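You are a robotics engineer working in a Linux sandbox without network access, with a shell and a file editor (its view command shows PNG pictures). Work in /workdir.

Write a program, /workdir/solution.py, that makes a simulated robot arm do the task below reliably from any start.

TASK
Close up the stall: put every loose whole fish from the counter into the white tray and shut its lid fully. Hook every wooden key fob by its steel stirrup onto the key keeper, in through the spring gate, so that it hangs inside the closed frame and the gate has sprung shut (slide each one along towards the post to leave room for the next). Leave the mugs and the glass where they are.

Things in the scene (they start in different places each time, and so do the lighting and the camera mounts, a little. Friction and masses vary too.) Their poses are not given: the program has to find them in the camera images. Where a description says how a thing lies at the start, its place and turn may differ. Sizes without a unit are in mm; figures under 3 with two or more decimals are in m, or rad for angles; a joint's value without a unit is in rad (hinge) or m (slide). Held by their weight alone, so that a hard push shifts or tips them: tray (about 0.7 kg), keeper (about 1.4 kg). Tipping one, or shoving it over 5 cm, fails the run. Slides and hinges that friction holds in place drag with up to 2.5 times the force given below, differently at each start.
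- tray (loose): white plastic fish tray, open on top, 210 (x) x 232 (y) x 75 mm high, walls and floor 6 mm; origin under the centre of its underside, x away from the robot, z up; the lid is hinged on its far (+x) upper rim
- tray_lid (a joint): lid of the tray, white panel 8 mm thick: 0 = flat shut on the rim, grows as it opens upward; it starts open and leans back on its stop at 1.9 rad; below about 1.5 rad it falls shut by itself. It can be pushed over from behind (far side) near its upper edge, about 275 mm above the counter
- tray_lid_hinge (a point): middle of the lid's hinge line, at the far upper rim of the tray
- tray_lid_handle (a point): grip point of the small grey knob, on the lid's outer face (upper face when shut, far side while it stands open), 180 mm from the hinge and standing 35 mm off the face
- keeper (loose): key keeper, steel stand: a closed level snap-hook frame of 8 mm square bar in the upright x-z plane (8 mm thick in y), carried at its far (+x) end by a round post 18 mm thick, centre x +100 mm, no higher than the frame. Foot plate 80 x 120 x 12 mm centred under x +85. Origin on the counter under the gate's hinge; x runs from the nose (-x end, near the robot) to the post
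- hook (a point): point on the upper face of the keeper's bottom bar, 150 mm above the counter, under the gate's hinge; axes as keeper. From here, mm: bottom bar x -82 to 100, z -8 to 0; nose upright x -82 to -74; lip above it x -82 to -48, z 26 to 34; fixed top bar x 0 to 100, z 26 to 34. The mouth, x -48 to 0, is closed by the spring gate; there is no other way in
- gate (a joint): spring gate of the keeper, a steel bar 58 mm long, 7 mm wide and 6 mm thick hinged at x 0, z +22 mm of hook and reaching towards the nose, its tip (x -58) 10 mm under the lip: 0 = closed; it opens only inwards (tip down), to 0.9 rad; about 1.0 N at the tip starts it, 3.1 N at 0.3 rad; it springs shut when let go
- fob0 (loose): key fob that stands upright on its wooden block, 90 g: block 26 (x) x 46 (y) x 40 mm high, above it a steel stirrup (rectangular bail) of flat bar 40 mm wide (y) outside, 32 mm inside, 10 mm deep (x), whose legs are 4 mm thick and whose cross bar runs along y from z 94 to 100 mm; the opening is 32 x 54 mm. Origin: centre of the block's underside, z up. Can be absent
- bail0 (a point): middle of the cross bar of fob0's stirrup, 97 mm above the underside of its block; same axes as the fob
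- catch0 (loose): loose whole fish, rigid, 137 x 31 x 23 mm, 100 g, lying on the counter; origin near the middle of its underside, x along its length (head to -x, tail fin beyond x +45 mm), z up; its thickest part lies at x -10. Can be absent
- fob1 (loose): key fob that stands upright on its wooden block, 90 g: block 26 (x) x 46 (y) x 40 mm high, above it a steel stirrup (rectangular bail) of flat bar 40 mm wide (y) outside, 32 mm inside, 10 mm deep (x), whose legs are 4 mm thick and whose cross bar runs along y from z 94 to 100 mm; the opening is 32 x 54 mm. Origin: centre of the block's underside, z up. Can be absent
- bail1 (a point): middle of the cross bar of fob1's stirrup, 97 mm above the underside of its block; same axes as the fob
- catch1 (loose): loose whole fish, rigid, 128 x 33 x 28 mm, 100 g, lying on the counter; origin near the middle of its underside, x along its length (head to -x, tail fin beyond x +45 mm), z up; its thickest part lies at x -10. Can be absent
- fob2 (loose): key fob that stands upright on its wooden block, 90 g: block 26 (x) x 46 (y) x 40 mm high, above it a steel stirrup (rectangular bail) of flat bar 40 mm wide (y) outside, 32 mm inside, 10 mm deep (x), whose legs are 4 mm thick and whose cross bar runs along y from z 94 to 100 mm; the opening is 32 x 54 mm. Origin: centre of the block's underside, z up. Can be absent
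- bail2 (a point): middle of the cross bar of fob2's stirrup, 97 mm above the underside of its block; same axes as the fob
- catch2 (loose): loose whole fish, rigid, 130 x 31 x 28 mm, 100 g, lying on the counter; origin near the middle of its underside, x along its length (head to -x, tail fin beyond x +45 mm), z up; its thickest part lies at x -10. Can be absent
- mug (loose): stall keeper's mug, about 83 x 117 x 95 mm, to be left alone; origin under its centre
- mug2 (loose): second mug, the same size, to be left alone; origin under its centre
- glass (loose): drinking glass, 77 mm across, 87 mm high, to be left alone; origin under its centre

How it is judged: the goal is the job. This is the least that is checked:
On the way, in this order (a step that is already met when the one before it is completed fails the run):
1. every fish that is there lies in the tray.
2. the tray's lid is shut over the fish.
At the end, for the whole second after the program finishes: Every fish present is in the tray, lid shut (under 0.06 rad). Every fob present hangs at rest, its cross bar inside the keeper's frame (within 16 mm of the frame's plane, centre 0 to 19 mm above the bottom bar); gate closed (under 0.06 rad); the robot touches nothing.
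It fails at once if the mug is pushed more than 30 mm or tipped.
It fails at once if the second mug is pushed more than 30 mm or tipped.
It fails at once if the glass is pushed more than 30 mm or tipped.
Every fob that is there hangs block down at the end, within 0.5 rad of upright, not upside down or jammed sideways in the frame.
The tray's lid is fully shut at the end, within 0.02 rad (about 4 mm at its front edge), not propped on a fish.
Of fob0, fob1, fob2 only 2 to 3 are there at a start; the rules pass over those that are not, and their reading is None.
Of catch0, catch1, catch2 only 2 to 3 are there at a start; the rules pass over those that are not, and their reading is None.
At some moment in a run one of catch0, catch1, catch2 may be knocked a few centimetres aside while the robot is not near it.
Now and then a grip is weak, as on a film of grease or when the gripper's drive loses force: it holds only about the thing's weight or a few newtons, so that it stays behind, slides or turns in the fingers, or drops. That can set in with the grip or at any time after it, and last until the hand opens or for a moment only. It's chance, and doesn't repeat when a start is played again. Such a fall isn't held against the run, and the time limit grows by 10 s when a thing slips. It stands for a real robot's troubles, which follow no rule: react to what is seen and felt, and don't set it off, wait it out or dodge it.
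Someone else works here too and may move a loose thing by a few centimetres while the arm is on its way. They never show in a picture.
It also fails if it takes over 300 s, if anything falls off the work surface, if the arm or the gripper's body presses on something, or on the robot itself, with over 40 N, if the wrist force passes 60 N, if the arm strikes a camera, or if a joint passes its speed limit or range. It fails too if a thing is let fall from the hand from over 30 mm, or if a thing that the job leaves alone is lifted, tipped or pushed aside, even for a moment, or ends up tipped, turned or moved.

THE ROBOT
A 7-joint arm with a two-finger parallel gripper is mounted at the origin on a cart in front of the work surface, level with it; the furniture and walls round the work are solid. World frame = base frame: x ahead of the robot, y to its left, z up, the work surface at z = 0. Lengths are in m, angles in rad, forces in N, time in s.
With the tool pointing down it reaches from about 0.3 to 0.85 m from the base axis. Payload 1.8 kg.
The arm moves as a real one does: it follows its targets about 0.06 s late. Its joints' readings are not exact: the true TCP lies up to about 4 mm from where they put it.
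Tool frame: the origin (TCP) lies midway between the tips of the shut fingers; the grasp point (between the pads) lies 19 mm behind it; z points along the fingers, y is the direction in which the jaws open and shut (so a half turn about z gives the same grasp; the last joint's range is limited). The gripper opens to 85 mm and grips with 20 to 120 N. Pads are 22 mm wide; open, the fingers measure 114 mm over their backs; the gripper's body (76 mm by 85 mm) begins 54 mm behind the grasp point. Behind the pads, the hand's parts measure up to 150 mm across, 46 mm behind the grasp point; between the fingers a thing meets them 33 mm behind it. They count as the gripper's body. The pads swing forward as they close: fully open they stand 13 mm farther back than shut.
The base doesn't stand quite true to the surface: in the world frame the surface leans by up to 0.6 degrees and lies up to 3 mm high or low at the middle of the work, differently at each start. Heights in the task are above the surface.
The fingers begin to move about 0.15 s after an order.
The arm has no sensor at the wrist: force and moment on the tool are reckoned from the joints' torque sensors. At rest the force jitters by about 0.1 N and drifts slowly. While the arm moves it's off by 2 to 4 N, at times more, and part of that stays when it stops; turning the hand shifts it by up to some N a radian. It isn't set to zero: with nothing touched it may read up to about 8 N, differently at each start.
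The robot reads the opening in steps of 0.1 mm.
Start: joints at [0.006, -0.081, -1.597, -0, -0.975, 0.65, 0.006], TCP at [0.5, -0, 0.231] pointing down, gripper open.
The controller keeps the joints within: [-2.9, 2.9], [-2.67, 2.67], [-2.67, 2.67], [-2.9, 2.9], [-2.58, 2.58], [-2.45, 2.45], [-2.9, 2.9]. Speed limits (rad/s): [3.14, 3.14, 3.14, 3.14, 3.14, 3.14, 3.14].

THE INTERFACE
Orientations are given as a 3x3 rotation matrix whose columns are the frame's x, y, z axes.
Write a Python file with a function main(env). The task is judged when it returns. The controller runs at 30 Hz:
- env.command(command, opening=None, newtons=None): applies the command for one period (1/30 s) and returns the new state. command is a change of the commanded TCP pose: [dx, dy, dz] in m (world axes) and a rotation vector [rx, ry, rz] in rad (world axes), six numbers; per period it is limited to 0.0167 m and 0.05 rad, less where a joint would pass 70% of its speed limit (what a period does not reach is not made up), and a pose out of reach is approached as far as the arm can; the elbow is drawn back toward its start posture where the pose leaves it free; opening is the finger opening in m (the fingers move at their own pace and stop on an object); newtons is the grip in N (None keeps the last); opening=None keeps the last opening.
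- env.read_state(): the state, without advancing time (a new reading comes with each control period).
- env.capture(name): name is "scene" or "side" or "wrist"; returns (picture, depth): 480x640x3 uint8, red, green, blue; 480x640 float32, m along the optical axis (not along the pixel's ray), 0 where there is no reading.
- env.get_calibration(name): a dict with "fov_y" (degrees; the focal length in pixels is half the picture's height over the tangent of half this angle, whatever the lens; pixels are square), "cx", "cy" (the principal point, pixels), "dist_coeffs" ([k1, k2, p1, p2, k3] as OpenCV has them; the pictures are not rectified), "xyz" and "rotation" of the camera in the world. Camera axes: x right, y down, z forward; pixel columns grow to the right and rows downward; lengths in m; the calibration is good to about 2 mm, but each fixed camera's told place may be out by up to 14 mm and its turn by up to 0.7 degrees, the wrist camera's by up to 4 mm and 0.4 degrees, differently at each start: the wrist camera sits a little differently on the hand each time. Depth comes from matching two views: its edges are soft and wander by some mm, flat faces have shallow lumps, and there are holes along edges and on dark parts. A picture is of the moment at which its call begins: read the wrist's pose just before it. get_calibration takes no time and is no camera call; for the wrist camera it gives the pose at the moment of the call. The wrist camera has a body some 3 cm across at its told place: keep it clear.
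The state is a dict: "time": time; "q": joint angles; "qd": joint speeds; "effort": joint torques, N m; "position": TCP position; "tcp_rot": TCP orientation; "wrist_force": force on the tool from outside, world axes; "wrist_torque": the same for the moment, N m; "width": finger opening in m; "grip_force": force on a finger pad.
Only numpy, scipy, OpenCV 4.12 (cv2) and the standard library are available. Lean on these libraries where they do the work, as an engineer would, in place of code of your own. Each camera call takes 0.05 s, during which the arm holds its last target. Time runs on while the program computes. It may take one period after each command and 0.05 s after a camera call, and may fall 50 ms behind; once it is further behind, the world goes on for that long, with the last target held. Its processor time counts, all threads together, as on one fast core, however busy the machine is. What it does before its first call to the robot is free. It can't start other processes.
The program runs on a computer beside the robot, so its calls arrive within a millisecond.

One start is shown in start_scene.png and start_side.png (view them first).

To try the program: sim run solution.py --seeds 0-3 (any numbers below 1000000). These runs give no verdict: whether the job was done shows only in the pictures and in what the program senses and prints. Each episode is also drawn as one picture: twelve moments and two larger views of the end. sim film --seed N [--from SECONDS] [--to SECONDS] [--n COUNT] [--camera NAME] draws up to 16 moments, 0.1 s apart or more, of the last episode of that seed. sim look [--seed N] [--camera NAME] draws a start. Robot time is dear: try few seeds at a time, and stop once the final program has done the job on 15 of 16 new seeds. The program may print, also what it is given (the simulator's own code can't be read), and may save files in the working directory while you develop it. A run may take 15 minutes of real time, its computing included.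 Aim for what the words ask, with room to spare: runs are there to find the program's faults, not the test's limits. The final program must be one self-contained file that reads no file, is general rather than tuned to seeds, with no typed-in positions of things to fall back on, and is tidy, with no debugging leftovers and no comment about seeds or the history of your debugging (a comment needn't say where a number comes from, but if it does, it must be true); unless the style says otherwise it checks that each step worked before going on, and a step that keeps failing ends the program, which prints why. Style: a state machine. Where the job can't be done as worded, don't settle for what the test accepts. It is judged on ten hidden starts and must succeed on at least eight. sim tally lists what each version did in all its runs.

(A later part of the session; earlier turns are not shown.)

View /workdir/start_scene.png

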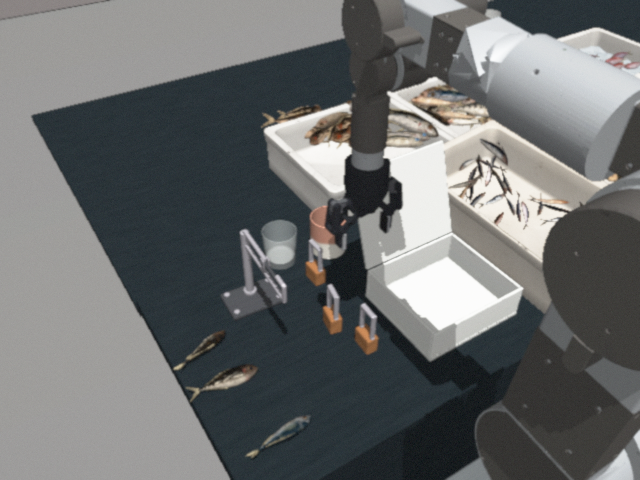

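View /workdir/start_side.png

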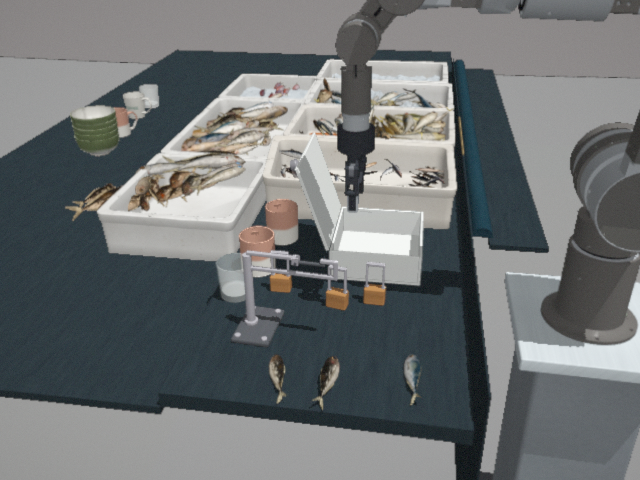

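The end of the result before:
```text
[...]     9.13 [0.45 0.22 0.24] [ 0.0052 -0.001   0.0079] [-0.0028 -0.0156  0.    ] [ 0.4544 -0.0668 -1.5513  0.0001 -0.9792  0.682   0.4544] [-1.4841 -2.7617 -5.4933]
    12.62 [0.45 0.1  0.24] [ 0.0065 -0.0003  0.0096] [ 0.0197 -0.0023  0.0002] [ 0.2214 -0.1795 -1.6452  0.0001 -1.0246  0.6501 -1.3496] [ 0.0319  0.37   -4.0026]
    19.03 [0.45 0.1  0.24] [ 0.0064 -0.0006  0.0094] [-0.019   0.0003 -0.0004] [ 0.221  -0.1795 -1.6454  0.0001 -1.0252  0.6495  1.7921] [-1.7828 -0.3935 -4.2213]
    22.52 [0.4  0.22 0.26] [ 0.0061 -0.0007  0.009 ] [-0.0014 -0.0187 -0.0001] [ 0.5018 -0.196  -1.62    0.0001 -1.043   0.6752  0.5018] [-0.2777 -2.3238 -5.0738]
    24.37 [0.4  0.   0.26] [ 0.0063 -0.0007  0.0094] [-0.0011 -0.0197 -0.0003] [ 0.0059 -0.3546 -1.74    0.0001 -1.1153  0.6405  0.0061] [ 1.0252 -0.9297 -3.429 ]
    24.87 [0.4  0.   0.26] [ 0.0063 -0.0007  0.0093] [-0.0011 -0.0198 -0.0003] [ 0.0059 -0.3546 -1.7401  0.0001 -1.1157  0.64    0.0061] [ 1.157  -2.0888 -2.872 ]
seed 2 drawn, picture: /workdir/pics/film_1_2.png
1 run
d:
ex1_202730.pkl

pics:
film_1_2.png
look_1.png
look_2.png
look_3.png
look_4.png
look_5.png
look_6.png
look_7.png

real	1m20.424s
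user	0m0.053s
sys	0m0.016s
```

```bash
cd /workdir; cat > v.py <<'E'
import pickle,sys,cv2,numpy as np
def cloud(s):
    c=s['c'];f=240/np.tan(np.radians(c['fov_y'])/2)
    K=np.array([[f,0,c['cx']],[0,f,c['cy']],[0,0,1]])
    u,v=np.meshgrid(np.arange(640.),np.arange(480.))
    xy=cv2.undistortPoints(np.stack([u,v],-1).reshape(-1,1,2),K,np.array(c['dist_coeffs'])).reshape(480,640,2)
    P=np.dstack([xy,np.ones((480,640))])*s['d'][...,None]
    return P@np.array(c['rotation']).T+c['xyz']
def hm(s,lo=-.01,hi=.2):
    z=cloud(s)[...,2];h=cv2.applyColorMap((np.clip((z-lo)/(hi-lo),0,1)*255).astype(np.uint8),cv2.COLORMAP_TURBO);h[s['d']==0]=0;return h
def sheet(S,fn,cols=2,**k):
    T=[np.hstack([s['im'][...,::-1],hm(s,**k)]) for s in S]
    while len(T)%cols:T.append(T[0]*0)
    cv2.imwrite(fn,np.vstack([np.hstack(T[i:i+cols]) for i in range(0,len(T),cols)]))
E
python3 -c "
from v import *
import glob
np.set_printoptions(precision=4,suppress=True)
S=pickle.load(open(glob.glob('d/ex1*')[0],'rb'))
W=[s for s in S if s['n']=='wrist']
sheet(W[:6],'a.png');sheet(W[6:],'b.png');sheet([s for s in S if s['n']!='wrist'][2:6],'c.png')
for s in W:
  R=s['st']['tcp_rot'];print(R.T@(s['c']['xyz']-s['st']['position']),(R.T@s['c']['rotation']).ravel(),s['d'][s['d']>0].min(),s['st']['width'])
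"
```

View /workdir/a.png

View /workdir/b.png

View /workdir/c.png

```text
[ 0.0668  0.0011 -0.1437] [-0.0001 -0.9649 -0.2624  1.      0.0001 -0.0004  0.0004 -0.2624  0.9649] 0.06529975 0.08542799999999999
[ 0.0668  0.0011 -0.1437] [-0.0001 -0.9649 -0.2624  1.      0.0001 -0.0004  0.0004 -0.2624  0.9649] 0.0653147 0.08542799999999999
[ 0.0668  0.0011 -0.1437] [-0.0001 -0.9649 -0.2625  1.      0.0001 -0.0004  0.0004 -0.2625  0.9649] 0.06518374 0.08542799999999999
[ 0.0668  0.0011 -0.1437] [-0.0001 -0.9649 -0.2624  1.      0.0001 -0.0004  0.0004 -0.2624  0.9649] 0.065214336 0.08542799999999999
[ 0.0668  0.0011 -0.1437] [-0.0001 -0.9649 -0.2624  1.      0.0001 -0.0004  0.0004 -0.2624  0.9649] 0.06543536 0.08542799999999999
[ 0.0668  0.0011 -0.1437] [-0.0001 -0.9649 -0.2624  1.      0.0001 -0.0004  0.0004 -0.2624  0.9649] 0.0652182 0.08542799999999999
[ 0.0668  0.0011 -0.1437] [-0.0001 -0.9649 -0.2624  1.      0.0001 -0.0004  0.0004 -0.2624  0.9649] 0.06547875 0.08542799999999999
[ 0.0668  0.0011 -0.1437] [-0.0001 -0.9649 -0.2624  1.      0.0001 -0.0004  0.0004 -0.2624  0.9649] 0.06515698 0.08542799999999999
[ 0.0668  0.0011 -0.1437] [-0.0001 -0.9649 -0.2624  1.      0.0001 -0.0004  0.0004 -0.2624  0.9649] 0.0652438 0.08542799999999999
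[ 0.0668  0.0011 -0.1437] [-0.0001 -0.9649 -0.2624  1.      0.0001 -0.0004  0.0004 -0.2624  0.9649] 0.06566206 0.040001999999999996
[ 0.0668  0.0011 -0.1437] [-0.0001 -0.9649 -0.2624  1.      0.0001 -0.0004  0.0004 -0.2624  0.9649] 0.065894425 0.0
```

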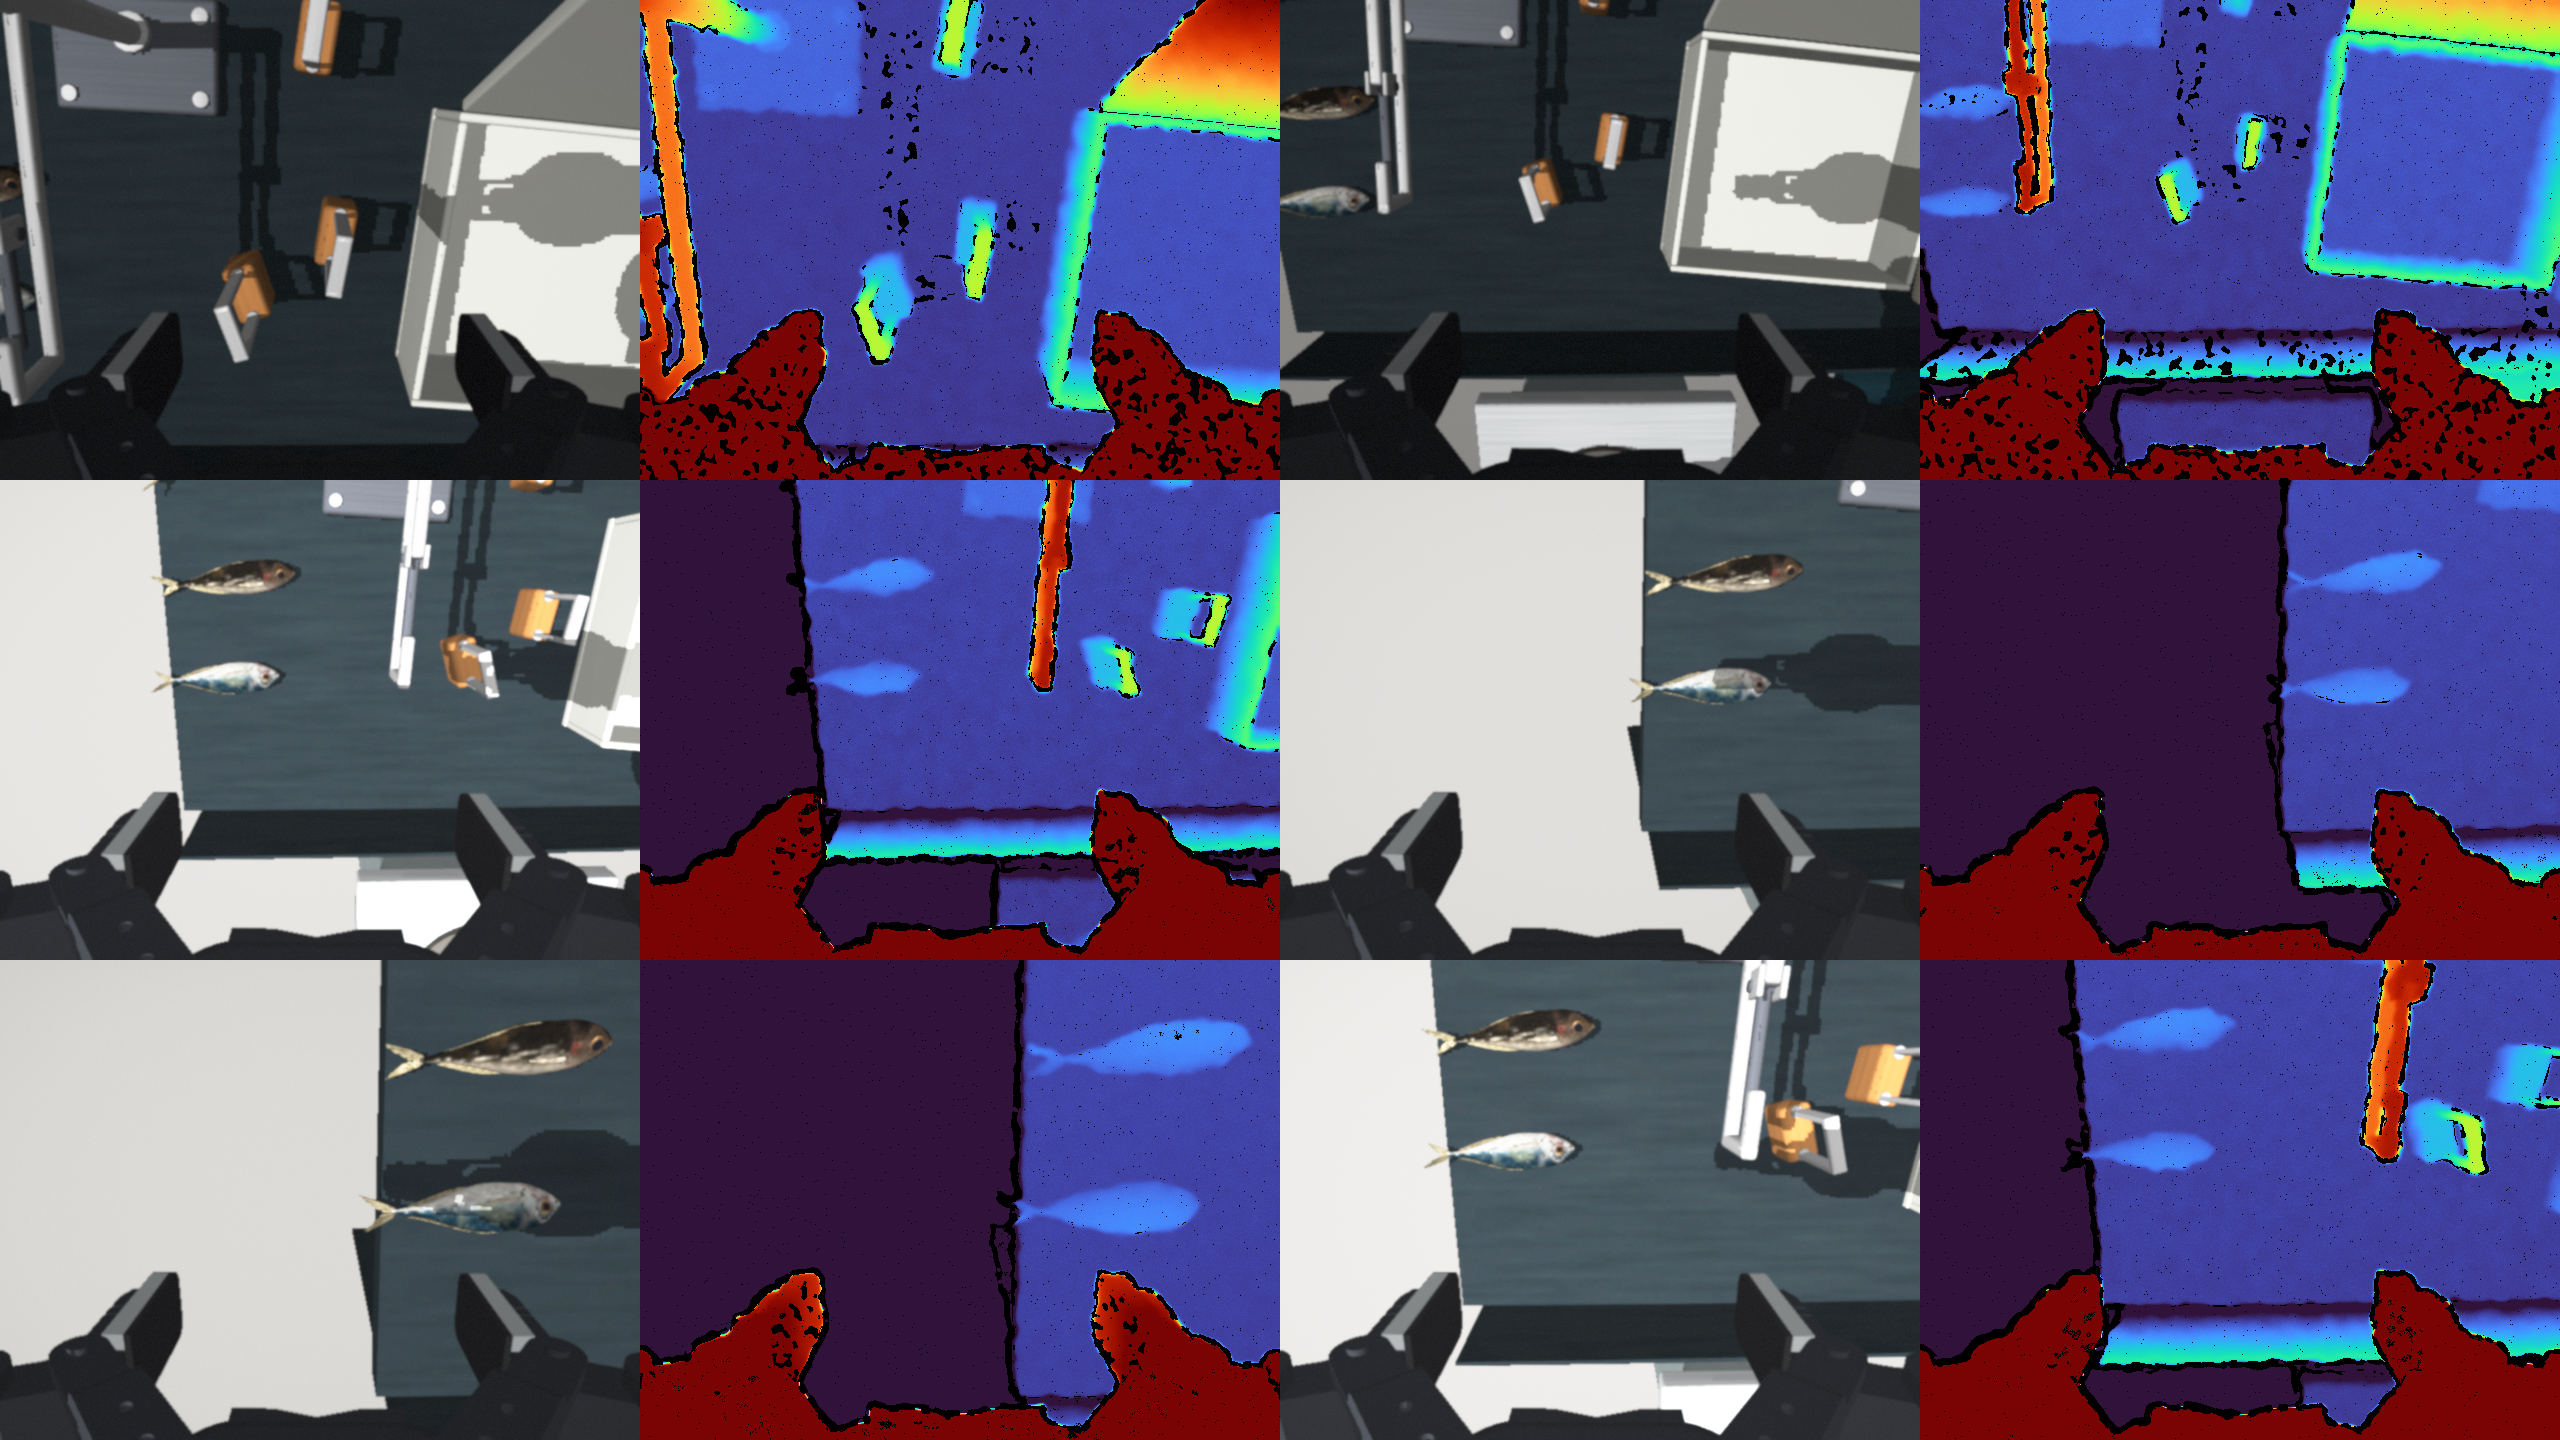

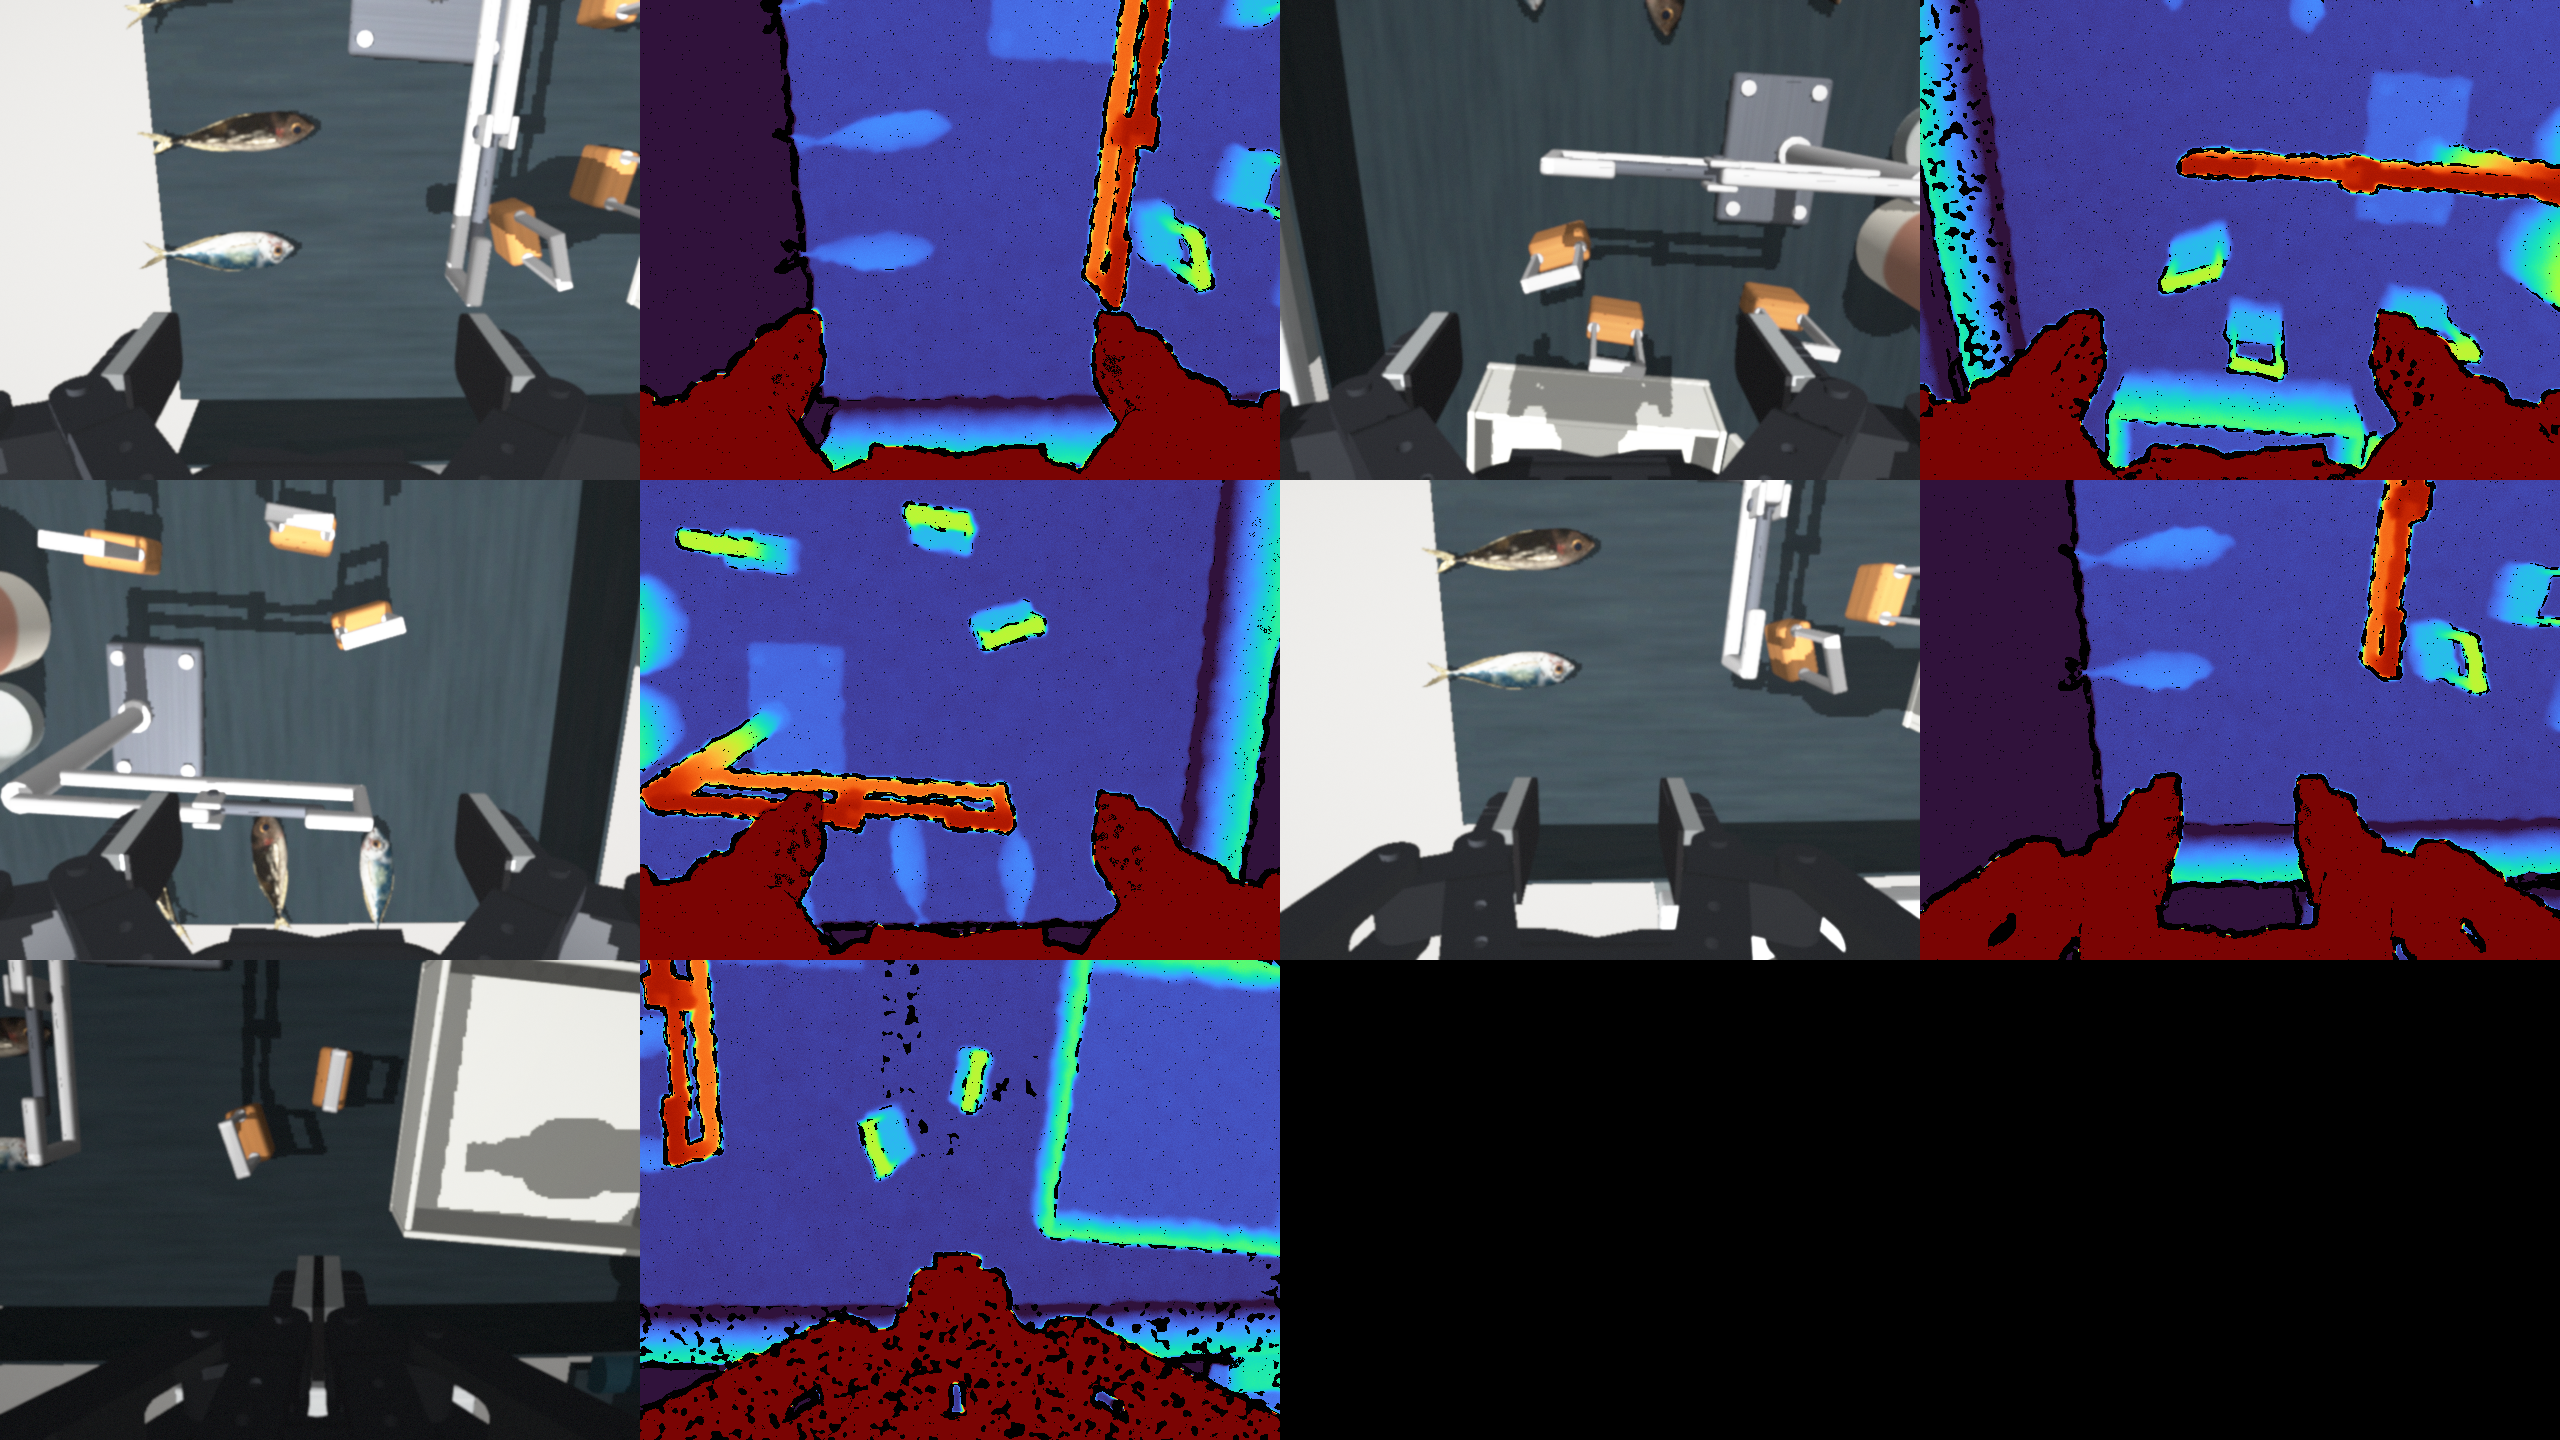

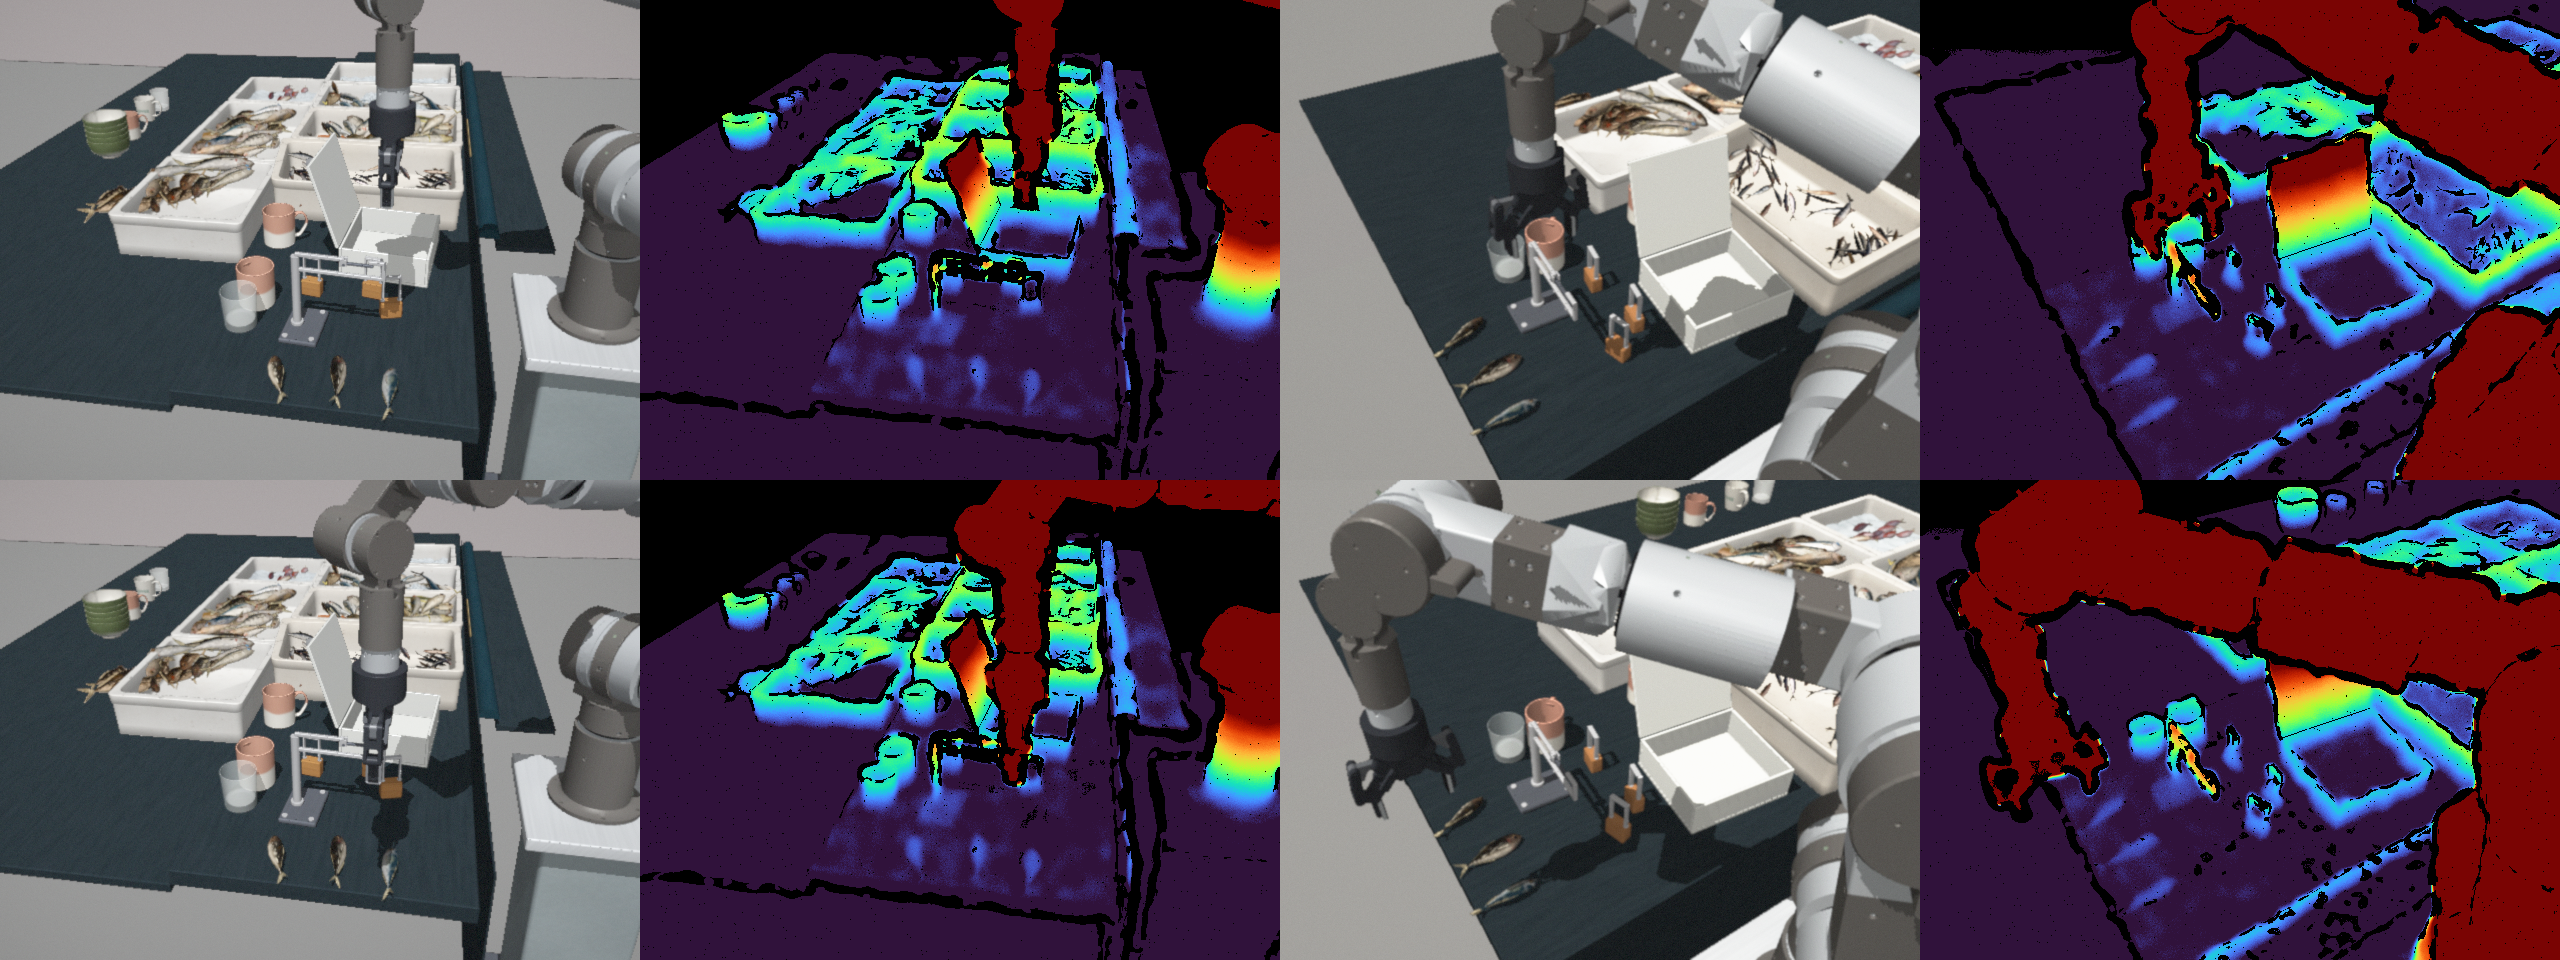

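```bash
cd /workdir; cat >> v.py <<'E'
def top(Ps,x0=.2,x1=.9,y0=-.35,y1=.55,res=.001,hi=.2):
    H=np.full((int((x1-x0)/res),int((y1-y0)/res)),-1.)
    for P in Ps:
        i=((x1-P[:,0])/res).astype(int);j=((y1-P[:,1])/res).astype(int)
        k=(i>=0)&(i<H.shape[0])&(j>=0)&(j<H.shape[1]);np.maximum.at(H,(i[k],j[k]),P[k,2])
    h=cv2.applyColorMap((np.clip((H+.01)/(hi+.01),0,1)*255).astype(np.uint8),cv2.COLORMAP_TURBO);h[H<-.9]=0
    for x in np.arange(x0,x1,.1): cv2.line(h,(0,int((x1-x)/res)),(20,int((x1-x)/res)),(255,255,255));cv2.putText(h,'%.2f'%x,(22,int((x1-x)/res)),0,.4,(255,255,255))
    for y in np.arange(np.ceil(y0*10)/10,y1,.1): cv2.line(h,(int((y1-y)/res),0),(int((y1-y)/res),20),(255,255,255));cv2.putText(h,'%.1f'%y,(int((y1-y)/res),32),0,.4,(255,255,255))
    return h
E
python3 -c "
from v import *
import glob
np.set_printoptions(precision=4,suppress=True,linewidth=200)
S=pickle.load(open(glob.glob('d/ex1*')[0],'rb'))
W=[s for s in S if s['n']=='wrist']
Ps=[];V=[]
for s in W:
  P=cloud(s)[s['d']>0];P=P[P[:,2]<s['st']['position'][2]-.01];Ps.append(P)
  T=P[(abs(P[:,2])<.008)&(P[:,0]>.3)];A=np.c_[T[:,0]-.5,T[:,1]-.15,np.ones(len(T))]
  for it in range(4):
    c=np.linalg.lstsq(A,T[:,2],rcond=None)[0];r=T[:,2]-A@c;k=abs(r)<2.5*r.std();A=A[k];T=T[k]
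  print(c,r.std())
  K=P[(P[:,2]>.12)&(P[:,1]>.1)&(P[:,1]<.3)]
  if len(K)>100:
    im=np.zeros((300,1200,3),np.uint8)
    im[np.clip(((.195-K[:,2])*4000).astype(int),0,299),np.clip(((K[:,0]-.40)*4000).astype(int),0,1199)]=255
    im2=np.zeros((300,1200,3),np.uint8);K=K[K[:,2]>.176]
    im2[np.clip(((.22-K[:,1])*4000).astype(int),0,299),np.clip(((K[:,0]-.40)*4000).astype(int),0,1199)]=255
    V.append(np.hstack([im,im2]))
cv2.imwrite('b.png',np.vstack(V[:8]))
o=[s for s in S if s['n']!='wrist']
cv2.imwrite('a.png',np.hstack([top(Ps),top([cloud(s)[(s['d']>0)&(cloud(s)[...,2]<.29)] for s in o[2:4]])]))
"
```

View /workdir/a.png

View /workdir/b.png

```text
[-0.0003 -0.009   0.0019] 0.0014811659107553036
[ 0.0037 -0.0048  0.0032] 0.0013495326750343052
[0.0063 0.0014 0.0046] 0.0009521967204730309
[0.0069 0.0031 0.0051] 0.0008487460400574354
[0.0068 0.0027 0.0046] 0.0007122646470429004
[0.0065 0.0014 0.0045] 0.0008379832682422958
[0.0063 0.0014 0.0042] 0.0008096296121466401
[0.0077 0.0033 0.0037] 0.0008181678067829035
[0.0025 0.0032 0.0035] 0.0008185095137343795
[0.0069 0.0014 0.0046] 0.0008426245441087118
[ 0.0028 -0.0074  0.0027] 0.0013860519904047104
```

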